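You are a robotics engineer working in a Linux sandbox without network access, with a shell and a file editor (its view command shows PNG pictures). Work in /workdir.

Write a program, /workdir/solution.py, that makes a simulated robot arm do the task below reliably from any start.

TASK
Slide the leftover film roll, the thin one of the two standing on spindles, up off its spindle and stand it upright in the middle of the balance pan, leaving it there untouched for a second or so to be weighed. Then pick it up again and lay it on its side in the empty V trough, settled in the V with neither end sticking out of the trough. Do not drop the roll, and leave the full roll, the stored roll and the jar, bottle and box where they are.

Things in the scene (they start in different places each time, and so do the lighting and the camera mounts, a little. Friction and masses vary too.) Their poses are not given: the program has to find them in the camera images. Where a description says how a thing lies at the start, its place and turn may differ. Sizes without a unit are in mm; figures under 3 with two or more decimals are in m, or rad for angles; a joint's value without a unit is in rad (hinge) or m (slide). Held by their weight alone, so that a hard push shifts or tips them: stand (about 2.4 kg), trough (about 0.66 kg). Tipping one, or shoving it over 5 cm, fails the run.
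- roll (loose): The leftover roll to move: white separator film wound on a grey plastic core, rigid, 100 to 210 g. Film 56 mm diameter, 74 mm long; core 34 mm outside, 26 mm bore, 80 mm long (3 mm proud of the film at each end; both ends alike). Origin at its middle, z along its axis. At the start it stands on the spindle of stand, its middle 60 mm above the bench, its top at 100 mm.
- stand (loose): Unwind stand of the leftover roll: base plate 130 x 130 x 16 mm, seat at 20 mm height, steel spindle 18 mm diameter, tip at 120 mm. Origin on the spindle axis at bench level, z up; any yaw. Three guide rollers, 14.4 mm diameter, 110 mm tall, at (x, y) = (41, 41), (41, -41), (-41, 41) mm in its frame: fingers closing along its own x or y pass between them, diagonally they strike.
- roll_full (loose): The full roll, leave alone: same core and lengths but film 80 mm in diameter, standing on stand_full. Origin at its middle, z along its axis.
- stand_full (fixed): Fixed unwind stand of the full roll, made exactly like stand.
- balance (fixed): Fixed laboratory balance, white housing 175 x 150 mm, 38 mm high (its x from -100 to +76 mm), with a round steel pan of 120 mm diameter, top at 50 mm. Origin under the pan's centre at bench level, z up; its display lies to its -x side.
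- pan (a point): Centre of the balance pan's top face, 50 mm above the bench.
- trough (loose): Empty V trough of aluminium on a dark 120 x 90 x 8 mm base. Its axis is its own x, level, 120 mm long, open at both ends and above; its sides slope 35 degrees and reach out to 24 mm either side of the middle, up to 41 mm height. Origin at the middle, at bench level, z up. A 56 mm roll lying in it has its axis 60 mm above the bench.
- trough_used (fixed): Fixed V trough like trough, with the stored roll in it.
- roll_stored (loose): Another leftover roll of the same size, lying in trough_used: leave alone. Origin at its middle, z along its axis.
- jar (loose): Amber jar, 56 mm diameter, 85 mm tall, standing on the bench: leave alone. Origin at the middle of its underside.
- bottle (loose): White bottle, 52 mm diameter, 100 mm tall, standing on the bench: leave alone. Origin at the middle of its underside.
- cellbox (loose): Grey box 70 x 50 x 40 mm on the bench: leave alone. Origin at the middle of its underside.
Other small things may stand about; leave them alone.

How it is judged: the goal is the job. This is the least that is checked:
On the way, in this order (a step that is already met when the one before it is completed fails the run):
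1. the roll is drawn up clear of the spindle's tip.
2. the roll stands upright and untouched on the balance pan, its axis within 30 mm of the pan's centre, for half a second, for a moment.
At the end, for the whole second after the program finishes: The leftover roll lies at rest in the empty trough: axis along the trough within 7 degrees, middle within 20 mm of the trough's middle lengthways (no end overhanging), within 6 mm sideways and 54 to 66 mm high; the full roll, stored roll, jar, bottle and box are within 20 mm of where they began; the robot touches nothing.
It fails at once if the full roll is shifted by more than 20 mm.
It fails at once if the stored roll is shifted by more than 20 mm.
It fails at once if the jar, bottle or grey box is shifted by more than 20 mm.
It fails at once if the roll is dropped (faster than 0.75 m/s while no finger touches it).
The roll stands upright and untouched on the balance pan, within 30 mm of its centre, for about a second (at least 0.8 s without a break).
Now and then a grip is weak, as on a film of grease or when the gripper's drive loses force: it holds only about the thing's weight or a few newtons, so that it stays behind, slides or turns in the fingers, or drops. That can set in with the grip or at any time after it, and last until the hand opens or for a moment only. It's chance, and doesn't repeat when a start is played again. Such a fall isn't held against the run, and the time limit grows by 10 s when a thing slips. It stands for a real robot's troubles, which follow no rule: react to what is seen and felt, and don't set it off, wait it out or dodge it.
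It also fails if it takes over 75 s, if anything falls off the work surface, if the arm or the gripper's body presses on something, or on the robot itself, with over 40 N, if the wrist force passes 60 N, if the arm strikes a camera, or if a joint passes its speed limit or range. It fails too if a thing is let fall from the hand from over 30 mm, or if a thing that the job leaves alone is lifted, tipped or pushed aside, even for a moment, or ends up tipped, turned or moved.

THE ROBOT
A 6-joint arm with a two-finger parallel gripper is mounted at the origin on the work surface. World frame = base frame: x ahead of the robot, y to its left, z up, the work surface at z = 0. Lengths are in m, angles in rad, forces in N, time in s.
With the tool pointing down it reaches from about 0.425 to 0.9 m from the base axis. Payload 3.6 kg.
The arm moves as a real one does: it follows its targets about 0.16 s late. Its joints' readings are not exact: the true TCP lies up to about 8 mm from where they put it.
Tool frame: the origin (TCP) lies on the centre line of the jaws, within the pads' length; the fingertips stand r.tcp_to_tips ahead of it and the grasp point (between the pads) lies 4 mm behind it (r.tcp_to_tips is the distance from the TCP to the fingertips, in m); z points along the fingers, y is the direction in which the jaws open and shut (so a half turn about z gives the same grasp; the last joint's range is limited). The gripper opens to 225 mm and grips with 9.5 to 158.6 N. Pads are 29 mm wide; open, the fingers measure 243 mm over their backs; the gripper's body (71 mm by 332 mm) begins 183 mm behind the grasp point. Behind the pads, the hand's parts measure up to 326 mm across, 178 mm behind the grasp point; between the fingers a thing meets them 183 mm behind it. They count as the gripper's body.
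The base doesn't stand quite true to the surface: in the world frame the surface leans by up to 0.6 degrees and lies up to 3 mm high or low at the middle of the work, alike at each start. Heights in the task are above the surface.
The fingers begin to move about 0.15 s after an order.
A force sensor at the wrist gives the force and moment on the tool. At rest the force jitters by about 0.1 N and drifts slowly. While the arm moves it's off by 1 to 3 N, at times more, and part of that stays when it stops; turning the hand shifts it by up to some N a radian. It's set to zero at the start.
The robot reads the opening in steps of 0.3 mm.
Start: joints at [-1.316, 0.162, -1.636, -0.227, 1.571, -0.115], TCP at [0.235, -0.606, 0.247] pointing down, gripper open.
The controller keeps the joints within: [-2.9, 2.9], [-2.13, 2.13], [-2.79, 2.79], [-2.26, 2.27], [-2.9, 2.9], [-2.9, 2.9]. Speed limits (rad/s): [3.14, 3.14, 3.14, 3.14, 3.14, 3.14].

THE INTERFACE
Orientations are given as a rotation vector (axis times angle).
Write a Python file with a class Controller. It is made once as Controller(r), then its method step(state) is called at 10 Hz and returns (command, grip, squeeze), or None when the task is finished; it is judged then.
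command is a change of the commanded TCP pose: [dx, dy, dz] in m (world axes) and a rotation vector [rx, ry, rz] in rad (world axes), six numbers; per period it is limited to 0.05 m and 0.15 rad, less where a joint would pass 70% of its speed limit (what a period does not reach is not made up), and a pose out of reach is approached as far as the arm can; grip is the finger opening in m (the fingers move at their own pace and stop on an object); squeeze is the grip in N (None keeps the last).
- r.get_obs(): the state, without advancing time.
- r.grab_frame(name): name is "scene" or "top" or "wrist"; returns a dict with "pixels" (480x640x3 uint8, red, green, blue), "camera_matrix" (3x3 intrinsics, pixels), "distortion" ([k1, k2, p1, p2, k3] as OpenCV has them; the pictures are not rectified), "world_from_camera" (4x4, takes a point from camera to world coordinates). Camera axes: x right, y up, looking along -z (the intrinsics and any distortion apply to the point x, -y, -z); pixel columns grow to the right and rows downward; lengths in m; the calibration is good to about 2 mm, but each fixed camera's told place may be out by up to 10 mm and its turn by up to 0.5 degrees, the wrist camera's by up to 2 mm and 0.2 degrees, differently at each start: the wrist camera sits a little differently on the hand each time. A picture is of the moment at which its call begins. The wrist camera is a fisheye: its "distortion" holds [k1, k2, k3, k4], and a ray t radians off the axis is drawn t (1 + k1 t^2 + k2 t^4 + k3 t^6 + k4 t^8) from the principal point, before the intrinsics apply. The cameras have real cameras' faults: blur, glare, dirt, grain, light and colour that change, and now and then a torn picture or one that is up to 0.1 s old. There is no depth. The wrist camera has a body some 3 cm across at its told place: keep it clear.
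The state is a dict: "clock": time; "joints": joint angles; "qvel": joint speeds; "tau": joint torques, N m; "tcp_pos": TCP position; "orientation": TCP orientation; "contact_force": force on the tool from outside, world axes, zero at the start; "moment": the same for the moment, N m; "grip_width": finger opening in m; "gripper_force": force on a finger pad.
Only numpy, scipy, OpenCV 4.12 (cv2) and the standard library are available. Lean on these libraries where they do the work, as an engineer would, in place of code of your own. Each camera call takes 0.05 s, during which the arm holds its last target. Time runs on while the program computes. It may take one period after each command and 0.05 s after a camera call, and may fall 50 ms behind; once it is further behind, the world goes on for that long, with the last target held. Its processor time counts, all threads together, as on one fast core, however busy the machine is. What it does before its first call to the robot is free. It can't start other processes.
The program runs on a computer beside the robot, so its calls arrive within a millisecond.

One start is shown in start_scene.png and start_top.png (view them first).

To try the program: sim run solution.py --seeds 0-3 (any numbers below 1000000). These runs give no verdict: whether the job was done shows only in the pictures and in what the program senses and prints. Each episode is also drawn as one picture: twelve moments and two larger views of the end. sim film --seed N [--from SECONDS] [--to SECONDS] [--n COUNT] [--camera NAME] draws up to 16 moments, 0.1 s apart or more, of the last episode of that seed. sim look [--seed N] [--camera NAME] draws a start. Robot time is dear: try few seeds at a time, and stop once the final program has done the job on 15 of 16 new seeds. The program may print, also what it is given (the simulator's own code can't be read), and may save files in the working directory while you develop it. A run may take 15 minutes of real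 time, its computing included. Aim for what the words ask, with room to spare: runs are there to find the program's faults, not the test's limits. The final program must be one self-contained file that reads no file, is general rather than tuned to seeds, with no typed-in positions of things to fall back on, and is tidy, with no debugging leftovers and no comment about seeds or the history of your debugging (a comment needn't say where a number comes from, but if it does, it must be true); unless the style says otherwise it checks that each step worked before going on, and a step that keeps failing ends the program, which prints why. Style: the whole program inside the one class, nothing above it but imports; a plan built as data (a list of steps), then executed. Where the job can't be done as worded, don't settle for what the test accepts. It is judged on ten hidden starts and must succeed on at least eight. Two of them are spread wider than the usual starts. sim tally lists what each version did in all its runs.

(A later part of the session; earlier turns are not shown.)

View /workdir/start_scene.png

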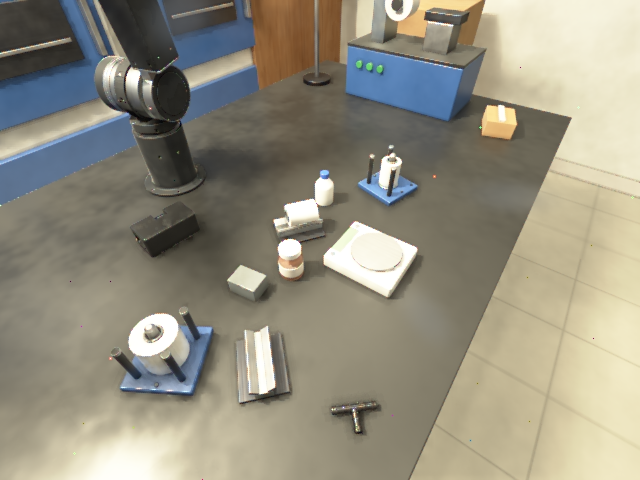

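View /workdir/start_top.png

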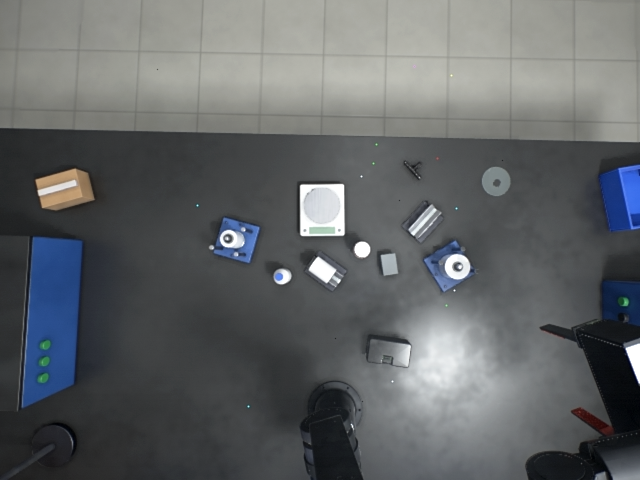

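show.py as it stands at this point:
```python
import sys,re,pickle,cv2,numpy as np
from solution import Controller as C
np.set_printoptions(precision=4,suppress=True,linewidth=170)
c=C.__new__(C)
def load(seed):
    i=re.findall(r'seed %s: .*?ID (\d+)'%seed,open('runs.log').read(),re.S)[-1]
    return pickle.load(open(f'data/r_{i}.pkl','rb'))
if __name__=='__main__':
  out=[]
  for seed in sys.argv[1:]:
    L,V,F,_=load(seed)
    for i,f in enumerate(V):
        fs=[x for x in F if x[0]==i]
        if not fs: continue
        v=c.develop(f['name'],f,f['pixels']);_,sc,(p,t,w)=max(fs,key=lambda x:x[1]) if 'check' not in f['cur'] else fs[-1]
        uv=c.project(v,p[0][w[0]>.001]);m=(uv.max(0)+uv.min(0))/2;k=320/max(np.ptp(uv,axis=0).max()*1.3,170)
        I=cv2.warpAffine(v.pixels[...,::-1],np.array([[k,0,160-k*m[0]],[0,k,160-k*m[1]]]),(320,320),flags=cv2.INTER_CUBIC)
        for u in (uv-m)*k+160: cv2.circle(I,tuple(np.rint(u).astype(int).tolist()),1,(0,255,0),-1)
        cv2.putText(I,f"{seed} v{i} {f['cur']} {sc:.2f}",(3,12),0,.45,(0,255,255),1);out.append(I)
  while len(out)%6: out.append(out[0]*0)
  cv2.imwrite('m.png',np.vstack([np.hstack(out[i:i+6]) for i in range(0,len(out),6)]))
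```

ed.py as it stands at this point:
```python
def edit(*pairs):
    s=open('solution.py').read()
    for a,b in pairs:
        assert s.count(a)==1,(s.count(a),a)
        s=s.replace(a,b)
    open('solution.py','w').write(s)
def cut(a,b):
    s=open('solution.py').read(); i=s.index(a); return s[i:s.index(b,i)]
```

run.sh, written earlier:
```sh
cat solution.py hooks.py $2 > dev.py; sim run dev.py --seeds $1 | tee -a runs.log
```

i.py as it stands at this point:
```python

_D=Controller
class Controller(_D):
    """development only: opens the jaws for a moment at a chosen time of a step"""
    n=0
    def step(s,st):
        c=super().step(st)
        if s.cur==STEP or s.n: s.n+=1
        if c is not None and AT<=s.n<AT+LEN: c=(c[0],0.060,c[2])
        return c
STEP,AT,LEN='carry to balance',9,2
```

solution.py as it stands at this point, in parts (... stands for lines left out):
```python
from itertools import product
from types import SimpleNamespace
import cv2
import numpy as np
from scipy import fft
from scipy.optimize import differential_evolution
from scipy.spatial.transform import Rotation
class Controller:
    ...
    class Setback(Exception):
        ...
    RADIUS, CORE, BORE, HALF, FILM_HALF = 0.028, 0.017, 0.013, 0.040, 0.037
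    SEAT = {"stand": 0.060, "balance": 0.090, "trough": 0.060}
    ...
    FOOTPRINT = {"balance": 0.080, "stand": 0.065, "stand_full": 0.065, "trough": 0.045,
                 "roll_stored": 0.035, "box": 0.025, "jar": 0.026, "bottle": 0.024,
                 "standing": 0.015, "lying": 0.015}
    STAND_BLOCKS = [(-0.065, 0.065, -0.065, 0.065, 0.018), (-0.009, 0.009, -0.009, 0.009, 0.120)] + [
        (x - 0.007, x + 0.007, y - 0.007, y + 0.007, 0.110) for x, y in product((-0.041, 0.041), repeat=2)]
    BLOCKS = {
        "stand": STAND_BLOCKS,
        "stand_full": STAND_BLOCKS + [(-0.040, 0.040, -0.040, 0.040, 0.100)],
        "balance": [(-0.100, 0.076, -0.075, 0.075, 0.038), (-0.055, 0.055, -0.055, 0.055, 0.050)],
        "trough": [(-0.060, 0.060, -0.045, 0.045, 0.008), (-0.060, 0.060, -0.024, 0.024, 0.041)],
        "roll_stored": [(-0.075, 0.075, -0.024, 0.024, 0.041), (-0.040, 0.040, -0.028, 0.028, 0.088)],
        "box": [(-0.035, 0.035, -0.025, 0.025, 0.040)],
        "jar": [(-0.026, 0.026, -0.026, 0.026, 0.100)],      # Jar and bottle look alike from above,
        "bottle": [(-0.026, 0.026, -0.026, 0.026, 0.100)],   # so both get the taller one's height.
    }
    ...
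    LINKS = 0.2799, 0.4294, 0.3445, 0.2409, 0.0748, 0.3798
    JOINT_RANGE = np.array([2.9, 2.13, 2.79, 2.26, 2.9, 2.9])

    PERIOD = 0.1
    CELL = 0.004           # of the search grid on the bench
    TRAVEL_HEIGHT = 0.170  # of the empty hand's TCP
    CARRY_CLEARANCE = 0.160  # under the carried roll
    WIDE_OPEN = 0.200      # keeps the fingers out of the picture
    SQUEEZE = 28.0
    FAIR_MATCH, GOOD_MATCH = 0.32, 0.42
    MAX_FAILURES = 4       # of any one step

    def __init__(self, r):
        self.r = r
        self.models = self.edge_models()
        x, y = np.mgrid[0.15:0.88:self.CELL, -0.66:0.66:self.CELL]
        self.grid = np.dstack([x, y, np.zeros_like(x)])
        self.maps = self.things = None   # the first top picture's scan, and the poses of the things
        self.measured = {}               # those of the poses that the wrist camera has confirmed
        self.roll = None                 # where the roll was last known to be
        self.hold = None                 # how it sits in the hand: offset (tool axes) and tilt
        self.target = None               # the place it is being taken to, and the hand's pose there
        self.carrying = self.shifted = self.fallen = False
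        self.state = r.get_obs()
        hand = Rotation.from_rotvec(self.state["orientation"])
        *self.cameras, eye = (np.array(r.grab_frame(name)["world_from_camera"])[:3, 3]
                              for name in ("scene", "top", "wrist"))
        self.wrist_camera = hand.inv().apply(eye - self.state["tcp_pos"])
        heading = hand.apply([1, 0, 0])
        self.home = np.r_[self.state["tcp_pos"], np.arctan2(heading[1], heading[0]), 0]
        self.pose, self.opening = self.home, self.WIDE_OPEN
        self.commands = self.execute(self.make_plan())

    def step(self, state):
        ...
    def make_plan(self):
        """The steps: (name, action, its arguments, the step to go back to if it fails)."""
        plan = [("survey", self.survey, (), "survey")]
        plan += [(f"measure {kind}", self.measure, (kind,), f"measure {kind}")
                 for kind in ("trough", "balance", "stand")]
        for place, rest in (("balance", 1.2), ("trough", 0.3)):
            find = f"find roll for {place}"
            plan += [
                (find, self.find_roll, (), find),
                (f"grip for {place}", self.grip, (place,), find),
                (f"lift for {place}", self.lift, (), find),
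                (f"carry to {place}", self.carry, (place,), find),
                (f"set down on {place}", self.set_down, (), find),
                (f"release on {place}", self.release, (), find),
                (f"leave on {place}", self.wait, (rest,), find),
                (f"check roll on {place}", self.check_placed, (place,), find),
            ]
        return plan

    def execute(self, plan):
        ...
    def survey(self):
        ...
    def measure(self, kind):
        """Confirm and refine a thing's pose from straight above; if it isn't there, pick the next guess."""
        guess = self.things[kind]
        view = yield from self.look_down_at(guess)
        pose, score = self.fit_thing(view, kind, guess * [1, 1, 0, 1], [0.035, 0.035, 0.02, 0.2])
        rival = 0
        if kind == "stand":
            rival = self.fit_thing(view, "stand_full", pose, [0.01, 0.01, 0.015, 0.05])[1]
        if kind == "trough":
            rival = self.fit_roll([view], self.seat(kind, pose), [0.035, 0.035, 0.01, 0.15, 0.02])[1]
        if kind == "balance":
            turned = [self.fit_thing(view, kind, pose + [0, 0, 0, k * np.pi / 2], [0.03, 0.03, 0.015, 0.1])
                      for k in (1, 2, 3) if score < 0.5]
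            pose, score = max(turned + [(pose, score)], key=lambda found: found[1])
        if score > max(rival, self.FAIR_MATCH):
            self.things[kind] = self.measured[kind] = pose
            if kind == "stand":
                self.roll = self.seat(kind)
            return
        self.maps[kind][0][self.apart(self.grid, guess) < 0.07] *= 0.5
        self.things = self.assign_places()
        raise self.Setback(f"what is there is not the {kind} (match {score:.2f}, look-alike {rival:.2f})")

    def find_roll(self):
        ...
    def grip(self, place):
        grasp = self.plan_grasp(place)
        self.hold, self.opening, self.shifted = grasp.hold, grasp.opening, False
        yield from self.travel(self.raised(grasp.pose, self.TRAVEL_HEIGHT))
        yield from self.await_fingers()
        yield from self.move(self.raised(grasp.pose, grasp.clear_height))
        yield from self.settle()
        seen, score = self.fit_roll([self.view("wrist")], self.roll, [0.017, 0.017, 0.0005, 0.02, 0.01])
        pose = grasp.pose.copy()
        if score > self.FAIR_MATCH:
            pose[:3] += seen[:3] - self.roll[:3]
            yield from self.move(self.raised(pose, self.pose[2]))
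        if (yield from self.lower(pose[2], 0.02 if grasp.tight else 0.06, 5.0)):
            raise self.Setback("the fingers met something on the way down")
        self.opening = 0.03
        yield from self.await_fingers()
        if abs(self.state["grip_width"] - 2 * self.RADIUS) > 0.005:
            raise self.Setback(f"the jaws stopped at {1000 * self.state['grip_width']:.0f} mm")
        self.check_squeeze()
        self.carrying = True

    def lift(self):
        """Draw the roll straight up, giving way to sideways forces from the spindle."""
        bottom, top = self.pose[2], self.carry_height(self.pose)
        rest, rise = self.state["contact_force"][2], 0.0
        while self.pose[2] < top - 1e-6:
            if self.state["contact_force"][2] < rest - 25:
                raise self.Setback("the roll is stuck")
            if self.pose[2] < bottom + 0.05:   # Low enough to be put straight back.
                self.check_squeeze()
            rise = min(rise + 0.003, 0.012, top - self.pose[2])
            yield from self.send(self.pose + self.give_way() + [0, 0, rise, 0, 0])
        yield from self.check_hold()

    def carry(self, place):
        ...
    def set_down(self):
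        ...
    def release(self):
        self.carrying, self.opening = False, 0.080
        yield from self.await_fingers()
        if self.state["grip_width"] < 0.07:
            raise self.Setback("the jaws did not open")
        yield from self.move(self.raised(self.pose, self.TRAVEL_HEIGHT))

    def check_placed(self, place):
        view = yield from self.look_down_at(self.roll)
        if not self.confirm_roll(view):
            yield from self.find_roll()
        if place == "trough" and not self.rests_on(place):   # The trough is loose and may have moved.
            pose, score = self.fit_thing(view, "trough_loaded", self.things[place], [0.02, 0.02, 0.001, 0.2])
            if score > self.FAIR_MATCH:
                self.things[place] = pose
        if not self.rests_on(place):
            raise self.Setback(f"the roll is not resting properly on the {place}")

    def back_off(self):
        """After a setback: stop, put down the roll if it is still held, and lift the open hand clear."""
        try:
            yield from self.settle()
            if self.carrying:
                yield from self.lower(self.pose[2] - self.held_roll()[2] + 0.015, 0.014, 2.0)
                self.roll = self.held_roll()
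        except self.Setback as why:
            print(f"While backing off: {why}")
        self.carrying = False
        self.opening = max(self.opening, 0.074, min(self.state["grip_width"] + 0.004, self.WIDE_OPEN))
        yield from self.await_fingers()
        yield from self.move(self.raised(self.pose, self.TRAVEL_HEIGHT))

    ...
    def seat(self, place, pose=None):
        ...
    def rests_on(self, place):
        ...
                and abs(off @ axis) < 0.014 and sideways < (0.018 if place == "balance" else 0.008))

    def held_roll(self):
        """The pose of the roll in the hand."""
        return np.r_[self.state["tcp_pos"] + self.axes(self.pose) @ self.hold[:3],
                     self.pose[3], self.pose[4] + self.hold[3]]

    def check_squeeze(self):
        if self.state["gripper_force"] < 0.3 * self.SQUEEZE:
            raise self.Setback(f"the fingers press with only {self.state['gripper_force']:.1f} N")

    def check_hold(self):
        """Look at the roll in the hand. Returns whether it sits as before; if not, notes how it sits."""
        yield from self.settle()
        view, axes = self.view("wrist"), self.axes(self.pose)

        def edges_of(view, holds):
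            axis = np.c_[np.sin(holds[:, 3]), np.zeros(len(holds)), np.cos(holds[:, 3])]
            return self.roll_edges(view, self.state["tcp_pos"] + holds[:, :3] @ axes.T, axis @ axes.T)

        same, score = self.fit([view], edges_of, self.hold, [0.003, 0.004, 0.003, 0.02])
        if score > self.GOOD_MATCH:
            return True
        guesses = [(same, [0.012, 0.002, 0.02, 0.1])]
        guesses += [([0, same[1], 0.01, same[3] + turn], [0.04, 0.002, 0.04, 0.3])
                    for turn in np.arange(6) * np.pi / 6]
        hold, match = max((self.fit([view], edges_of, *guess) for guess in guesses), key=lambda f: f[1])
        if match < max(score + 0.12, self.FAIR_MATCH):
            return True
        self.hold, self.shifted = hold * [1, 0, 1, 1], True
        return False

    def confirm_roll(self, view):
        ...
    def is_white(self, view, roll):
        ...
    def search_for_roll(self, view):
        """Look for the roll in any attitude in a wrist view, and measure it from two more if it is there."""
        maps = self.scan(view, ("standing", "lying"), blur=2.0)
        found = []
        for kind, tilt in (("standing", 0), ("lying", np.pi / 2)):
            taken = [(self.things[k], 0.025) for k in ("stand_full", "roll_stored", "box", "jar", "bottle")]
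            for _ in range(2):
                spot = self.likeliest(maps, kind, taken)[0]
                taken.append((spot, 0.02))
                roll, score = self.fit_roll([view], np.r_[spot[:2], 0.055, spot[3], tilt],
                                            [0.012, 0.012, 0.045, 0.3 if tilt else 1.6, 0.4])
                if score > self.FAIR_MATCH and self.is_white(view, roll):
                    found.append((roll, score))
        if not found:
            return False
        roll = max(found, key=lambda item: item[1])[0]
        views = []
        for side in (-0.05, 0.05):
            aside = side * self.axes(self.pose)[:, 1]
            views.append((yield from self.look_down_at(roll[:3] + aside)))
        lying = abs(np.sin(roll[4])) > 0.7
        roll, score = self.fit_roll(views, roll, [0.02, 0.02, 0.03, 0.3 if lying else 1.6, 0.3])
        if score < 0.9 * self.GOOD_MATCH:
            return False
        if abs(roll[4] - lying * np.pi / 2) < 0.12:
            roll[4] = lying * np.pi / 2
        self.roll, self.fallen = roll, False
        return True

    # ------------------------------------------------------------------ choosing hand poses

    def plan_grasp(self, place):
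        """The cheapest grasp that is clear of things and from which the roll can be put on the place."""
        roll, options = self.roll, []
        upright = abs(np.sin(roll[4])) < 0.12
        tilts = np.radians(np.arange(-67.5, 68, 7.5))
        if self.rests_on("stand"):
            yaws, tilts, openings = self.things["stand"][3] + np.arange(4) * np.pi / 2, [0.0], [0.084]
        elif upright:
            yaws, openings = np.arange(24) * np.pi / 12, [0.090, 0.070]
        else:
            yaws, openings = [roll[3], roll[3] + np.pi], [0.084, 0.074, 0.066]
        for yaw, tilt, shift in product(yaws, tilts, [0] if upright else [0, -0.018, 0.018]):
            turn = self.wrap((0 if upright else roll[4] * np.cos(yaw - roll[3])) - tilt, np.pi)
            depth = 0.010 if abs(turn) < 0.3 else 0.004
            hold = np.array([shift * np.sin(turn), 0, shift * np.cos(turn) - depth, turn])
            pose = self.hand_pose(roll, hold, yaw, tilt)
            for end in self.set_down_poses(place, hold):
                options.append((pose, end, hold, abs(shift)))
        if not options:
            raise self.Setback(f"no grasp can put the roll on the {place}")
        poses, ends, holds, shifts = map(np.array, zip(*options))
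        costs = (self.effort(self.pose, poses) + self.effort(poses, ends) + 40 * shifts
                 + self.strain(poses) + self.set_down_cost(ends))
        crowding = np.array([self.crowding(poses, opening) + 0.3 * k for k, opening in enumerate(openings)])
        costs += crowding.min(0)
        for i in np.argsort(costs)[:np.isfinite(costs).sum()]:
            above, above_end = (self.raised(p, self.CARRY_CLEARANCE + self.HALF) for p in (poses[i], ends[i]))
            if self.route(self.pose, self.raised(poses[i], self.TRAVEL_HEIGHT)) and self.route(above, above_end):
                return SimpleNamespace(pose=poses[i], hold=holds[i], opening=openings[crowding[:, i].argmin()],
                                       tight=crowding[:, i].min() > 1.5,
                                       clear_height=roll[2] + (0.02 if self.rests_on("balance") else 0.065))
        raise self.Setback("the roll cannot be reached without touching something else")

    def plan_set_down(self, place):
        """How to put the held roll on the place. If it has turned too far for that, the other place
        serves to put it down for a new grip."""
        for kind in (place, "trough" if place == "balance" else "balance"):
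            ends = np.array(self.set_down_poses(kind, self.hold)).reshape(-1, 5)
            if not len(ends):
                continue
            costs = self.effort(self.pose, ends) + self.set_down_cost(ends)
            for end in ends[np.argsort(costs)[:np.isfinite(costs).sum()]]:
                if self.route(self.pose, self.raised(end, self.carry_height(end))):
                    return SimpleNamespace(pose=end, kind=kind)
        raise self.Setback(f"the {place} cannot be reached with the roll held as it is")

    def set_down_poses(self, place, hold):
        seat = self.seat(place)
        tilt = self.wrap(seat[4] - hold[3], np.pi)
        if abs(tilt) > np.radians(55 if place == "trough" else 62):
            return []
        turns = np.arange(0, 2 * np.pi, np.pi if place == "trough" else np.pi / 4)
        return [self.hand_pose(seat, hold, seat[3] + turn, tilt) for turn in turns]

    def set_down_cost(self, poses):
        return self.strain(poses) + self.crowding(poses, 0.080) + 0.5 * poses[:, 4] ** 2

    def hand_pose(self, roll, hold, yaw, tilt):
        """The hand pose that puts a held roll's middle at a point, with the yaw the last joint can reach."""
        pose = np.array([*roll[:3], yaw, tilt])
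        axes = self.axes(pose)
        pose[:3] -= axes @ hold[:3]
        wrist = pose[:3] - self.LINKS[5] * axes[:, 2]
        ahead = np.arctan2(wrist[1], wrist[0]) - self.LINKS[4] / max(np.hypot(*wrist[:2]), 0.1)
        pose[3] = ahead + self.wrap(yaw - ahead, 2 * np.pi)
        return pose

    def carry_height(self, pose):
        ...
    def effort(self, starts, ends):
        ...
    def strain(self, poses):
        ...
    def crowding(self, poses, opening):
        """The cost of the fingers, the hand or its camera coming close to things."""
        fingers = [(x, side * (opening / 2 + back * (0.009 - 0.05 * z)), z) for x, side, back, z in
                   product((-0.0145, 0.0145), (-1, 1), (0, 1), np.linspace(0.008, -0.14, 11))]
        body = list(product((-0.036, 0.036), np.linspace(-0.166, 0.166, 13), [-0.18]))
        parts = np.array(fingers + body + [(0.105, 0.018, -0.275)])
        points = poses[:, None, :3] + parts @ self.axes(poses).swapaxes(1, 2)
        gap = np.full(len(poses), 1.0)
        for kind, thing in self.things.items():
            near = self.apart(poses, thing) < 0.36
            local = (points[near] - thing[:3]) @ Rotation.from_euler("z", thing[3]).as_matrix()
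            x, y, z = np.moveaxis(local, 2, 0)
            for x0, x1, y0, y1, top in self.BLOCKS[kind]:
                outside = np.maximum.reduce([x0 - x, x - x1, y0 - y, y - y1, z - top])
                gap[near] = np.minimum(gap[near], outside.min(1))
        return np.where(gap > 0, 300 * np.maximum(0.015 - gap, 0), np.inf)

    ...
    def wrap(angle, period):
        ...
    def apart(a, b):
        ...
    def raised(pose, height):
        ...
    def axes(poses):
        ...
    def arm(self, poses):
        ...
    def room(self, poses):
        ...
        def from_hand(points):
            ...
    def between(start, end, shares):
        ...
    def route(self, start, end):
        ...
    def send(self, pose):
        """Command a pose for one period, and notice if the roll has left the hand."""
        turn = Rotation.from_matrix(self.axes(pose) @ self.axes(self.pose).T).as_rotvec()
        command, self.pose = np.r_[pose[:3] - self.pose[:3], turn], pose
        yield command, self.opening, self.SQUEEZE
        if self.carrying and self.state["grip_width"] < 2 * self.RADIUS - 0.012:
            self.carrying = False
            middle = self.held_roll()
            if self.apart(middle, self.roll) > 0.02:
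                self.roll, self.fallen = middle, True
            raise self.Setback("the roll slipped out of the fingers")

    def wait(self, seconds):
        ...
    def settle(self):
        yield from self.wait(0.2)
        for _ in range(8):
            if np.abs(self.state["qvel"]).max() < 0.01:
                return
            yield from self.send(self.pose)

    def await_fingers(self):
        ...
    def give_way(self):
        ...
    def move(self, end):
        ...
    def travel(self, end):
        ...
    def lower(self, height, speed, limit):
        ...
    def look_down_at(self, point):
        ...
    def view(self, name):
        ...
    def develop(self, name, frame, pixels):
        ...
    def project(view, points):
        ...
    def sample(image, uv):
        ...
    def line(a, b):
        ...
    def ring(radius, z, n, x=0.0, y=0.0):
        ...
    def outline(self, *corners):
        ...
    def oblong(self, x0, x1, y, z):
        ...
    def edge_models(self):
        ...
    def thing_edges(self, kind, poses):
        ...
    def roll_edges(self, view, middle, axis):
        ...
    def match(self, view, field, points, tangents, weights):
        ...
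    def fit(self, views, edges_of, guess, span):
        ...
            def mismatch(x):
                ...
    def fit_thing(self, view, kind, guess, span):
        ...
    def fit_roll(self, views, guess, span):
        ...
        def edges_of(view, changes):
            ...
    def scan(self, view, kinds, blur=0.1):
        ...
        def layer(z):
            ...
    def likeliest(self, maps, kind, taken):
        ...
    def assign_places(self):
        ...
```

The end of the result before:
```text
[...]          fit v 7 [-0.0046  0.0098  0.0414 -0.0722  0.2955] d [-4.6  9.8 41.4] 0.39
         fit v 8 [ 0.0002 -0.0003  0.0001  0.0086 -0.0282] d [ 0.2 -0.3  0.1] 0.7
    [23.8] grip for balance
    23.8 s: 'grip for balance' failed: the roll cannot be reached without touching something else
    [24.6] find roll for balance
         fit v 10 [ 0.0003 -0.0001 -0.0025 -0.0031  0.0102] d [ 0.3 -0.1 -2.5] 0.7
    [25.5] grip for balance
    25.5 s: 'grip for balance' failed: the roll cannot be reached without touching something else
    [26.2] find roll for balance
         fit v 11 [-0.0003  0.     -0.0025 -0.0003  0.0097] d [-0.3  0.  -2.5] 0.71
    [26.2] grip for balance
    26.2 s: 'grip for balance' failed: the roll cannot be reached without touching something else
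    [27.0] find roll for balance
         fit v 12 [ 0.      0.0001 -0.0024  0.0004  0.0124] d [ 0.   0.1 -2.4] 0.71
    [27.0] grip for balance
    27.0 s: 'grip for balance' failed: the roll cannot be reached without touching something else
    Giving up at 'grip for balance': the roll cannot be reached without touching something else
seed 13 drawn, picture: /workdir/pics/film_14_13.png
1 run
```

```bash
cd /workdir; python3 - <<'E'
from show import *
L,V,F,th=load(12)
for l in L:
    if 13.4<l['clock']<17.3: print(f"{l['clock']:.1f}",l['tcp_pos'],round(l['cmd'][2],4),l['contact_force'].round(1),round(l['grip_width'],4),round(l['gripper_force'],1))
print([(round(l['clock'],1),l['cur'],l['contact_force'].round()) for l in L if np.linalg.norm(l['contact_force'])>12])
L,V,F,th=load(13);print(th,V[-1]['roll'])
cv2.imwrite('m.png',np.hstack([V[i]['pixels'][...,::-1] for i in (7,10)]))
E
```

View /workdir/m.png

```text
13.5 [ 0.4556 -0.0009  0.043 ] 0.0424 [0.2 0.5 1.3] 0.0561 28.0
13.6 [ 0.4556 -0.0009  0.043 ] 0.0454 [0.1 0.6 1.3] 0.0561 28.0
13.7 [ 0.4546 -0.0008  0.043 ] 0.0514 [ 2.2 -0.7  4.2] 0.0561 28.0
13.8 [ 0.4507 -0.0001  0.0449] 0.0604 [-1.8  0.1 -3.8] 0.0561 28.0
13.9 [ 0.4514 -0.0002  0.053 ] 0.0724 [-0.3 -0.1  0.3] 0.0583 0.0
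14.0 [ 0.4522 -0.0003  0.0629] 0.0724 [-0.   0.1  2.5] 0.0598 0.0
14.1 [ 0.4528 -0.0005  0.068 ] 0.0724 [0.2 0.3 0.4] 0.0572 1.9
14.2 [ 0.4534 -0.0006  0.0701] 0.0724 [-0.2 -0.1 -0.8] 0.0563 27.8
14.3 [ 0.4542 -0.0007  0.0712] 0.0724 [-0.  -0.1 -0.8] 0.0563 27.8
14.4 [ 0.4547 -0.0008  0.0719] 0.0724 [-0.2  0.1 -1.1] 0.0563 27.8
14.5 [ 0.455  -0.0008  0.0723] 0.071 [-0.6 -0.2 -1.1] 0.0563 27.8
14.6 [ 0.455  -0.0008  0.0723] 0.0696 [-0.3  0.  -1.3] 0.0563 27.8
14.7 [ 0.4563 -0.001   0.073 ] 0.0682 [ 0.2  0.6 -0.2] 0.0563 27.8
14.8 [ 0.4588 -0.0015  0.0734] 0.0668 [-3.   0.2  1.1] 0.0563 27.8
14.9 [ 0.4585 -0.0018  0.0719] 0.0732 [-2.   0.5 -3.1] 0.0563 27.8
15.0 [ 0.457  -0.0015  0.0713] 0.0732 [ 0.2 -1.  -0.6] 0.0563 27.8
15.1 [ 0.4539 -0.001   0.0704] 0.0732 [-0.6 -0.1 -1.3] 0.0563 27.8
15.2 [ 0.4532 -0.0009  0.0706] 0.0718 [-0.5  0.2 -1.2] 0.0563 27.8
15.3 [ 0.4532 -0.0008  0.0706] 0.0704 [-0.5 -0.  -1.5] 0.0563 27.8
15.4 [ 0.4535 -0.0009  0.0708] 0.069 [-0.7  0.2 -2.2] 0.0563 27.8
15.5 [ 0.4564 -0.0014  0.0725] 0.0676 [-0.1  0.5 -0.4] 0.0563 27.8
15.6 [ 0.4584 -0.0017  0.0724] 0.0662 [-0.3  0.4 -1. ] 0.0563 27.8
15.7 [ 0.4585 -0.0018  0.0706] 0.0648 [-0.2  0.2 -0.7] 0.0563 27.8
15.8 [ 0.4575 -0.0016  0.068 ] 0.0634 [-0.2  0.3 -1.2] 0.0563 27.8
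15.9 [ 0.4587 -0.0018  0.0674] 0.062 [-6.7  0.1 23.8] 0.0563 27.9
16.0 [ 0.4591 -0.0019  0.0669] 0.0672 [-19.2   2.   38.5] 0.0561 28.0
16.1 [ 0.4588 -0.0018  0.067 ] 0.0672 [ 3.9  0.  21. ] 0.0561 27.8
16.2 [ 0.4579 -0.0016  0.0671] 0.0672 [ 5.6 -0.8 23.1] 0.0561 27.8
16.3 [ 0.4575 -0.0016  0.0671] 0.0672 [ 5.9 -0.9 24. ] 0.0561 27.8
16.4 [ 0.4561 -0.0013  0.0661] 0.0672 [ 0.7 -0.8  1.6] 0.0589 0.0
16.5 [ 0.4547 -0.0011  0.0653] 0.0672 [-0.4  0.3 -0. ] 0.0701 0.0
16.6 [ 0.4539 -0.001   0.0648] 0.0672 [0.1 0.2 0.4] 0.0735 0.0
16.7 [ 0.4534 -0.0009  0.0654] 0.0723 [-0.4 -0.1 -0.9] 0.0741 0.0
16.8 [ 0.4537 -0.0009  0.0697] 0.0866 [-0.4 -0.4 -1.9] 0.0741 0.0
16.9 [ 0.4542 -0.001   0.0805] 0.1072 [-0.3  0.1 -1.4] 0.0741 0.0
17.0 [ 0.4547 -0.0011  0.0976] 0.13 [-0.6 -0.1 -1.1] 0.0741 0.0
17.1 [ 0.4553 -0.0012  0.1186] 0.1506 [-0.2  0.2  0.1] 0.0741 0.0
17.2 [ 0.4556 -0.0013  0.1395] 0.1649 [0.2 0.4 2. ] 0.0741 0.0
17.3 [ 0.4557 -0.0013  0.1562] 0.17 [-0.2  0.3  2.6] 0.0741 0.0
[(15.9, 'lift for balance', array([-7.,  0., 24.])), (16.0, 'lift for balance', array([-19.,   2.,  38.])), (16.1, 'lift for balance', array([ 4.,  0., 21.])), (16.2, 'lift for balance', array([ 6., -1., 23.])), (16.3, 'lift for balance', array([ 6., -1., 24.])), (51.3, 'set down on trough', array([-3., -3., 18.])), (51.4, 'set down on trough', array([-3., -3., 18.])), (51.5, 'set down on trough', array([-3., -3., 18.])), (51.6, 'release on trough', array([-3., -3., 18.]))]
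{'stand_full': array([0.498, 0.064, 0.   , 1.309]), 'balance': array([ 0.6638,  0.239 , -0.0095,  0.0774]), 'stand': array([ 0.5329, -0.2621, -0.0099,  0.4345]), 'trough': array([ 0.3682,  0.3709, -0.0031,  0.7217]), 'jar': array([ 0.446, -0.156,  0.   ,  0.   ]), 'box': array([0.67  , 0.028 , 0.    , 0.2618]), 'roll_stored': array([ 0.706 , -0.096 ,  0.    ,  2.8798]), 'bottle': array([0.502, 0.216, 0.   , 0.   ])} [0.5978 0.0594 0.0227 1.2429 1.5708]
```

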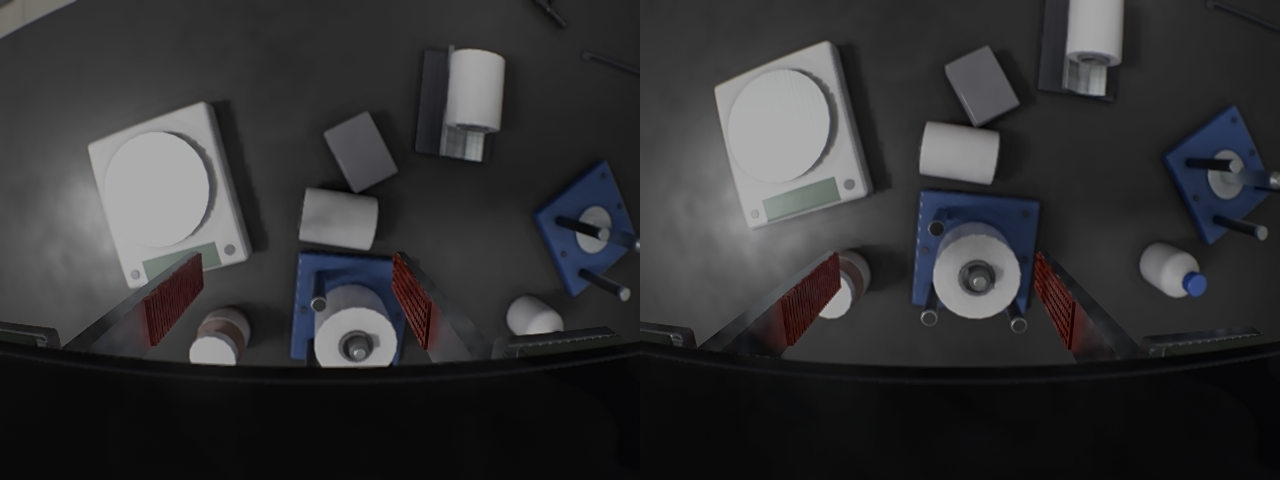

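```bash
cd /workdir; python3 - <<'E'
from ed import *
edit(
("SQUEEZE = 28.0","SQUEEZE = 22.0"),
(cut("    def plan_grasp","    def plan_set_down"),'''    def plan_grasp(self, place):
        """Grip the roll by its sides. One that lies with a side against something is taken by its ends
        instead, though from there it can only go to the trough."""
        grasp = self.best_grasp(place, False)
        if abs(np.sin(self.roll[4])) > 0.95 and (not grasp or grasp.crowding > 3.5):
            other = self.best_grasp("trough", True)
            if other and (not grasp or other.crowding < grasp.crowding):
                grasp = other
        if not grasp:
            raise self.Setback("the roll cannot be reached without touching something else")
        return grasp

    def grasp_choices(self, by_ends):
        """The hand's possible (yaw, tilt, hold) on the roll, and the play between it and the open jaws."""
        roll, tilts = self.roll, np.radians(np.arange(-67.5, 68, 7.5))
        if by_ends:
            return [(roll[3] + turn, 0, np.array([0, 0, -0.002, 0]))
                    for turn in (-np.pi / 2, np.pi / 2)], (0.028, 0.018, 0.010)
        if self.rests_on("stand"):
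            return [(self.things["stand"][3] + k * np.pi / 2, 0, np.array([0, 0, -0.010, 0]))
                    for k in range(4)], (0.028,)
        upright = abs(np.sin(roll[4])) < 0.12
        yaws = np.arange(24) * np.pi / 12 if upright else (roll[3], roll[3] + np.pi)
        choices = []
        for yaw, tilt, shift in product(yaws, tilts, (0,) if upright else (0, -0.016, 0.016)):
            turn = self.wrap((0 if upright else roll[4] * np.cos(yaw - roll[3])) - tilt, np.pi)
            depth = 0.010 if abs(turn) < 0.3 else 0.004
            choices.append((yaw, tilt, np.array([shift * np.sin(turn), 0, shift * np.cos(turn) - depth, turn])))
        return choices, (0.034, 0.016) if upright else (0.034, 0.022, 0.012)

    def best_grasp(self, place, by_ends):
        """The cheapest grasp that is clear of things and from which the roll can be put on the place."""
        choices, plays = self.grasp_choices(by_ends)
        options = [(self.hand_pose(self.roll, hold, yaw, tilt), end, hold) for yaw, tilt, hold in choices
                   for end in self.set_down_poses(place, hold, by_ends)]
        if not options:
            return None
        poses, ends, holds = map(np.array, zip(*options))
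        width = self.grip_width(by_ends)
        crowding = np.array([self.crowding(poses, width + play) + 0.3 * k for k, play in enumerate(plays)])
        costs = (self.effort(self.pose, poses) + self.effort(poses, ends) + 80 * abs(holds[:, 0])
                 + self.strain(poses) + crowding.min(0) + self.set_down_cost(ends, by_ends))
        for i in np.argsort(costs)[:np.isfinite(costs).sum()]:
            above, above_end = (self.raised(p, self.CARRY_CLEARANCE + self.HALF) for p in (poses[i], ends[i]))
            if self.route(self.pose, self.raised(poses[i], self.TRAVEL_HEIGHT)) and self.route(above, above_end):
                return SimpleNamespace(pose=poses[i], hold=holds[i], by_ends=by_ends, crowding=crowding[:, i].min(),
                                       opening=width + plays[crowding[:, i].argmin()])
        return None

    def grip_width(self, by_ends):
        return 2 * (self.HALF if by_ends else self.RADIUS)

'''),
("self.set_down_poses(kind, self.hold)","self.set_down_poses(kind, self.hold, self.by_ends)"),
("self.set_down_cost(ends)\n","self.set_down_cost(ends, self.by_ends)\n"),
('''    def set_down_poses(self, place, hold):
        seat = self.seat(place)
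''','''    def set_down_poses(self, place, hold, by_ends):
        seat = self.seat(place)
        if by_ends:
            turns = (-np.pi / 2, np.pi / 2) if place == "trough" else ()
            return [self.hand_pose(seat, hold, seat[3] + turn, 0) for turn in turns]
'''),
(cut("    def set_down_cost","    def hand_pose"),'''    def set_down_cost(self, poses, by_ends):
        opening = self.grip_width(by_ends) + self.RELEASE_PLAY
        return self.strain(poses) + self.crowding(poses, opening) + 0.5 * poses[:, 4] ** 2

'''),
("    SQUEEZE =","    RELEASE_PLAY = 0.022   # by which the jaws open to let go\n    SQUEEZE ="),
("self.carrying = self.shifted = self.fallen = False","self.carrying = self.by_ends = self.shifted = self.fallen = False\n        self.released_at = 0.0"),
("self.hold, self.opening, self.shifted = grasp.hold, grasp.opening, False","self.hold, self.by_ends, self.opening, self.shifted = grasp.hold, grasp.by_ends, grasp.opening, False"),
("        yield from self.move(self.raised(grasp.pose, grasp.clear_height))\n",'''        above = 0.02 if self.rests_on("balance") else 0.06
        yield from self.move(self.raised(grasp.pose, self.roll[2] + above))
'''),
("0.02 if grasp.tight else 0.06, 5.0","0.025 if grasp.crowding > 2.5 else 0.08, 5.0"),
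('abs(self.state["grip_width"] - 2 * self.RADIUS)','abs(self.state["grip_width"] - self.grip_width(self.by_ends))'),
('< 2 * self.RADIUS - 0.012','< self.grip_width(self.by_ends) - 0.012'),
(cut("            self.carrying = False\n            middle","            raise self.Setback(\"the roll slipped"),"            self.lose_roll()\n"),
(cut("    def check_squeeze","    def check_hold"),'''    def lose_roll(self):
        """The roll has left the hand unplanned: it is where it was gripped, or else must be searched for."""
        self.carrying = False
        if self.apart(self.held_roll(), self.roll) > 0.02:
            self.roll, self.fallen = self.held_roll(), True

    def squeeze_is_weak(self):
        return self.state["gripper_force"] < 0.3 * self.SQUEEZE

'''),
('''        self.check_squeeze()
        self.carrying = True''','''        if self.squeeze_is_weak():
            raise self.Setback("the fingers hardly press on the roll")
        self.carrying = True'''),
('''rest, rise = self.state["contact_force"][2], 0.0''','''rest, rise, weak = self.state["contact_force"][2], 0.0, 0'''),
('''            if self.pose[2] < bottom + 0.05:   # Low enough to be put straight back.
                self.check_squeeze()
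''','''            weak = weak + 1 if self.squeeze_is_weak() else 0
            if weak > 1 and self.pose[2] < bottom + 0.05:   # Low enough to be put straight back.
                yield from self.settle()
                yield from self.lower(bottom, 0.011, 3.0)
                self.lose_roll()
                raise self.Setback("the fingers lost their force")
'''),
('''            axis = np.c_[np.sin(holds[:, 3]), np.zeros(len(holds)), np.cos(holds[:, 3])]
''','''            axis = np.c_[np.sin(holds[:, 3]), np.zeros(len(holds)), np.cos(holds[:, 3])]
            if self.by_ends:
                axis[:] = 0, 1, 0
'''),
(cut("        self.carrying, self.opening = False, 0.080","    def check_placed"),'''        self.carrying, self.opening = False, self.grip_width(self.by_ends) + self.RELEASE_PLAY
        yield from self.await_fingers()
        if self.state["grip_width"] < self.opening - 0.01:
            raise self.Setback("the jaws did not open")
        self.released_at = self.state["clock"]
        yield from self.move(self.raised(self.pose, self.TRAVEL_HEIGHT))

    def leave_alone(self, seconds):
        yield from self.wait(self.released_at + seconds - self.state["clock"])

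'''),
('''for place, rest in (("balance", 1.2), ("trough", 0.3)):''','''for place in ("balance", "trough"):'''),
("self.wait, (rest,), find","self.leave_alone, (1.2,), find"),
(cut("                yield from self.lower(self.pose[2] - self.held_roll()","        yield from self.await_fingers()\n        yield from self.move(self.raised(self.pose, self.TRAVEL_HEIGHT))\n\n    # ---"),'''                yield from self.lower(self.pose[2] - self.held_roll()[2] + 0.015, 0.011, 2.0)
                self.lose_roll()
        except self.Setback as why:
            print(f"While backing off: {why}")
        self.opening = max(self.opening, self.grip_width(self.by_ends) + self.RELEASE_PLAY)
'''),
("product((-0.0145, 0.0145), (-1, 1)","product((-0.0145, 0, 0.0145), (-1, 1)"),
('''        points = poses[:, None, :3] + parts''','''        poses, index = np.unique(poses.round(5), axis=0, return_inverse=True)
        points = poses[:, None, :3] + parts'''),
("300 * np.maximum(0.015 - gap, 0), np.inf)","300 * np.maximum(0.015 - gap, 0), np.inf)[index.ravel()]"),
('''.max() < 0.01:
                return''','''.max() < 0.02:
                return'''),
('''            self.things[kind] = self.measured[kind] = pose
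''','''            self.things[kind] = self.measured[kind] = pose
            for other in self.things.keys() - self.measured.keys():   # They share the top camera's error.
                self.things[other][:3] += (pose - guess)[:3] / len(self.measured)
'''),
('''        self.roll, self.fallen = roll, False
''','''        self.roll, self.fallen = roll, False
        for kind in self.things.keys() - self.measured.keys():   # Its new neighbours matter now.
            if self.apart(self.things[kind], roll) < self.FOOTPRINT[kind] + 0.09:
                pose, score = self.fit(views, lambda _, poses: self.thing_edges(kind, poses),
                                       self.things[kind], [0.015, 0.015, 0.004, 0.15])
                if score > self.GOOD_MATCH:
                    self.things[kind] = pose
'''),
)
E
cat > mk.sh <<'E'
(cat inj.py; echo "STEP,AT,LEN='$2',$3,$4") > i.py; bash run.sh $1 i.py | grep -v -e 'release on' -e 'leave on' -e drawn | awk '/^seed/{p=0;print;next} /peaks/{print} /lift for balance/{p=1} p'
E
bash mk.sh 13-15 'carry to balance' 9 2
```

```text
seed 13: ran (71.9 s, 3.55 s of it while the program computed)
  peaks (forces smoothed over 0.04 s; joint_speed as a share of its limit): {'wrist_N': 17.11, 'joint_speed': 0.53}
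    [14.5] lift for balance
         fit v 6 [-0.0018 -0.0001 -0.0082 -0.0241] d [-1.8 -0.1  1.8] 0.71
    [16.3] carry to balance
    18.0 s: 'carry to balance' failed: the roll slipped out of the fingers
    [19.0] find roll for balance
         fit v 7 [-0.0126 -0.0149 -0.049   1.035  -0.4866] d [-12.6 -14.9 -49. ] 0.34
         fit v 7 [ 0.0117 -0.0123 -0.0499 -0.5752  0.4527] d [ 11.7 -12.3 -49.9] 0.33
         fit v 7 [-0.0028 -0.0047 -0.0385 -0.0043 -0.0156] d [ -2.8  -4.7 -38.5] 0.71
         fit v 7 [-0.0097  0.0044  0.0023  0.0026  0.1649] d [-9.7  4.4  2.3] 0.35
         fit v 8 [ 0.0003  0.0045  0.0031 -0.0152  0.0965] d [0.3 4.5 3.1] 0.69
         fit v 8 [ 0.7032 -0.097  -0.0037  2.8617] d [10.8  1.6  3.6] 0.38
    [23.0] grip for balance
         grasp [ 0.5766 -0.1184  0.0236  1.1586  0.    ] [ 0.     0.    -0.002  0.   ] 0.108 0.06
         fit v 10 [ 0.0023 -0.0004 -0.0006  0.0013 -0.0113] d [ 2.3 -0.4 -0.6] 0.73
         lower False above limit 1.1 [ 0.5787 -0.119   0.0228  1.1586  0.    ]
    [27.9] lift for balance
         fit v 11 [-0.0016  0.0008  0.0017  0.0142] d [-1.6  0.8  3.7] 0.72
    [29.9] carry to balance
         fit v 12 [-0.0019  0.0006  0.0017 -0.007 ] d [-1.9  0.6  3.7] 0.67
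    [33.3] set down on balance
         lower True above limit 23.7 [0.3681 0.3709 0.0591 2.2918 0.    ]
    [37.4] check roll on balance
         fit v 13 [-0.0004  0.0023 -0.0016 -0.0012  0.0087] d [-0.4  2.3 -1.6] 0.66
    38.3 s: 'check roll on balance' failed: the roll is not resting properly on the balance
    [38.7] find roll for balance
         fit v 14 [ 0.0003 -0.0001 -0.0016 -0.0068  0.0081] d [ 0.3 -0.1 -1.6] 0.67
    [38.7] grip for balance
         grasp [ 0.3659  0.3713  0.0543  0.713  -0.7854] [-0.      0.     -0.004  -0.7854] 0.09 0.06
         fit v 15 [-0.0013 -0.004  -0.0004 -0.0055 -0.0123] d [-1.3 -4.  -0.4] 0.75
         lower False above limit 1.1 [ 0.3654  0.3679  0.0567  0.713  -0.7854]
    [44.1] lift for balance
         fit v 16 [-0.0013 -0.     -0.0012 -0.8008] d [-1.3 -0.   2.8] 0.63
    [45.8] carry to balance
         fit v 17 [-0.0007 -0.0003 -0.0003 -0.7871] d [-0.7 -0.3  3.7] 0.68
    [49.5] set down on balance
         lower True above limit 26.6 [0.6637 0.2419 0.0835 1.6505 0.7854]
    [53.4] check roll on balance
         fit v 18 [ 0.0003 -0.0004 -0.0058 -0.0013  0.0005] d [ 0.3 -0.4 -5.8] 0.55
    [54.6] find roll for trough
         fit v 19 [-0.0001 -0.0003 -0.0063 -0.0031  0.0005] d [-0.1 -0.3 -6.3] 0.55
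    [54.6] grip for trough
         grasp [0.665  0.2415 0.0775 1.309  0.9163] [-0.      0.     -0.004  -0.9163] 0.09 0.05
         fit v 20 [ 0.0021  0.0038 -0.0003 -0.0052 -0.0062] d [ 2.1  3.8 -0.3] 0.7
         lower False above limit 0.7 [0.667  0.2448 0.0795 1.309  0.9163]
    [59.1] lift for trough
         fit v 21 [ 0.0012  0.0003 -0.0059 -0.8916] d [ 1.2  0.3 -1.9] 0.74
    [60.6] carry to trough
         fit v 22 [ 0.0008  0.0001 -0.006  -0.9294] d [ 0.8  0.1 -2. ] 0.67
    [64.2] set down on trough
         lower True above limit 19.3 [ 0.3663  0.3693  0.0534  0.721  -0.6545]
    [68.6] check roll on trough
         fit v 23 [ 0.0043  0.0038 -0.0046 -0.0121 -0.0079] d [ 4.3  3.8 -4.6] 0.67
    Done: the roll was weighed and lies in the trough.
seed 14: ran (53.81 s, 3.31 s of it while the program computed)
  peaks (forces smoothed over 0.04 s; joint_speed as a share of its limit): {'wrist_N': 8.6, 'joint_speed': 0.47}
    [14.9] lift for balance
         fit v 6 [-0.     -0.001  -0.012  -0.0219] d [-0. -1. -2.] 0.74
    [16.7] carry to balance
    18.3 s: 'carry to balance' failed: the roll slipped out of the fingers
    [19.6] find roll for balance
         fit v 7 [-0.0052  0.0011 -0.026  -0.1774 -0.0311] d [ -5.2   1.1 -26. ] 0.87
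         fit v 7 [-0.0013 -0.0101 -0.0176 -1.2531  0.2533] d [ -1.3 -10.1 -17.6] 0.3
         fit v 7 [-0.004   0.0092  0.0325 -0.0348  0.033 ] d [-4.   9.2 32.5] 0.46
         fit v 7 [-0.001   0.0005 -0.0533  0.0606 -0.245 ] d [ -1.    0.5 -53.3] 0.3
         fit v 8 [0.0025 0.0006 0.0029 0.3593 0.0339] d [2.5 0.6 2.9] 0.81
         fit v 8 [ 0.3893 -0.401  -0.0044  0.6952] d [1.7 2.1 4.7] 0.53
    [23.5] grip for balance
         grasp [ 0.4713 -0.3173  0.025  -2.3562  0.    ] [ 0.    0.   -0.01  0.  ] 0.09 0.26
         fit v 10 [ 0.0008 -0.0013 -0.0006  0.0022  0.0077] d [ 0.8 -1.3 -0.6] 0.74
         lower False above limit 1.1 [ 0.4723 -0.3185  0.0244 -2.3562  0.    ]
    [28.8] lift for balance
         fit v 11 [-0.0009 -0.0015 -0.0063 -0.0024] d [-0.9 -1.5  3.7] 0.54
    [30.6] carry to balance
         fit v 12 [-0.0005 -0.0007 -0.0063 -0.0046] d [-0.5 -0.7  3.7] 0.54
    [32.7] set down on balance
         lower True above limit 26.1 [ 0.613  -0.2623  0.0742 -1.7993  0.    ]
    [36.5] check roll on balance
         fit v 13 [ 0.0013 -0.0014 -0.0031  0.002   0.0033] d [ 1.3 -1.4 -3.1] 0.63
    [37.4] find roll for trough
         fit v 14 [-0.0002 -0.0002 -0.0029  0.0033  0.0015] d [-0.2 -0.2 -2.9] 0.62
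    [37.4] grip for trough
         grasp [ 0.6135 -0.2667  0.0754 -1.8326  0.7854] [-0.      0.     -0.004  -0.7854] 0.09 0.06
         fit v 15 [-0.0015 -0.0028 -0.0006 -0.007  -0.0123] d [-1.5 -2.8 -0.6] 0.64
         lower False above limit 1.0 [ 0.6119 -0.2695  0.0762 -1.8326  0.7854]
    [41.5] lift for trough
         fit v 16 [-0.0009 -0.0015 -0.0017 -0.7892] d [-0.9 -1.5  2.3] 0.69
    [43.0] carry to trough
         fit v 17 [-0.0005 -0.0009 -0.0054 -0.7994] d [-0.5 -0.9 -1.4] 0.68
    [46.9] set down on trough
         lower True above limit 24.9 [ 0.3806  0.3543  0.0578 -0.2253 -0.7854]
    [50.8] check roll on trough
         fit v 18 [ 0.0004 -0.0003  0.0049 -0.0065  0.0117] d [ 0.4 -0.3  4.9] 0.57
    Done: the roll was weighed and lies in the trough.
seed 15: ran (64.31 s, 3.61 s of it while the program computed)
  peaks (forces smoothed over 0.04 s; joint_speed as a share of its limit): {'wrist_N': 20.86, 'joint_speed': 0.47}
    [12.3] lift for balance
         fit v 6 [ 0.0004 -0.0031 -0.0136 -0.0249] d [ 0.4 -3.1 -3.6] 0.73
    [14.1] carry to balance
    15.8 s: 'carry to balance' failed: the roll slipped out of the fingers
    [16.8] find roll for balance
         fit v 7 [ 0.0012 -0.003  -0.0184  0.699   0.0585] d [  1.2  -3.  -18.4] 0.29
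         fit v 7 [-0.0023  0.0098 -0.0385  1.2201  0.3048] d [ -2.3   9.8 -38.5] 0.28
         fit v 7 [ 0.0057 -0.0018 -0.0495 -0.025   0.0309] d [  5.7  -1.8 -49.5] 0.54
         fit v 7 [-0.0034 -0.0009 -0.0562  0.1098 -0.1833] d [ -3.4  -0.9 -56.2] 0.41
         fit v 9 [-0.0033  0.0113 -0.0163 -1.2282  0.4951] d [ -3.3  11.3 -16.3] 0.35
         fit v 9 [-0.0112 -0.0117  0.0174 -1.6585  0.3611] d [-11.2 -11.7  17.4] 0.18
         fit v 9 [-0.0012  0.0057 -0.0555 -0.0849 -0.0049] d [ -1.2   5.7 -55.5] 0.38
         fit v 9 [ 0.0028 -0.0008 -0.0285 -0.0097 -0.0365] d [  2.8  -0.8 -28.5] 0.73
         fit v 10 [ 0.      0.0006  0.0006 -0.005   0.0526] d [0.  0.6 0.6] 0.72
    [31.3] grip for balance
         grasp [ 0.4873  0.6566  0.0242 -1.3236 -0.7854] [-0.      0.     -0.004  -0.7854] 0.09 0.06
         fit v 12 [0.0034 0.0012 0.0006 0.0019 0.0123] d [3.4 1.2 0.6] 0.46
         lower False above limit 0.9 [ 0.4908  0.6571  0.025  -1.3236 -0.7854]
    [37.0] lift for balance
         fit v 13 [-0.0002 -0.0031 -0.0045 -0.8066] d [-0.2 -3.1 -0.5] 0.67
    [38.9] carry to balance
         fit v 14 [-0.0007 -0.0034 -0.0003 -0.7952] d [-0.7 -3.4  3.7] 0.75
    [41.9] set down on balance
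         lower True above limit 23.4 [ 0.3669  0.2628  0.0836 -1.4041  0.7854]
    [46.0] check roll on balance
         fit v 15 [ 0.005   0.0021 -0.0039  0.0074  0.0089] d [ 5.   2.1 -3.9] 0.59
    [47.3] find roll for trough
         fit v 16 [ 0.0002  0.0003 -0.0045  0.0072  0.0105] d [ 0.2  0.3 -4.5] 0.6
    [47.3] grip for trough
         grasp [ 0.3717  0.2651  0.0803 -1.5708  0.7854] [-0.      0.     -0.004  -0.7854] 0.09 0.06
         fit v 17 [-0.0009 -0.0041 -0.0006 -0.0052 -0.0122] d [-0.9 -4.1 -0.6] 0.67
         lower False above limit 1.9 [ 0.3708  0.2612  0.0816 -1.5708  0.7854]
    [51.3] lift for trough
         fit v 18 [-0.0008 -0.0038 -0.0025 -0.7891] d [-0.8 -3.8  1.5] 0.79
    [52.8] carry to trough
         fit v 19 [-0.0014 -0.004  -0.0016 -0.8104] d [-1.4 -4.   2.4] 0.55
    [56.9] set down on trough
         lower True above limit 21.7 [ 0.5727 -0.4277  0.0535 -3.0564 -0.7854]
    [61.1] check roll on trough
         fit v 20 [-0.0025 -0.0048 -0.0047 -0.0021  0.0062] d [-2.5 -4.8 -4.7] 0.66
    Done: the roll was weighed and lies in the trough.
3 run
```

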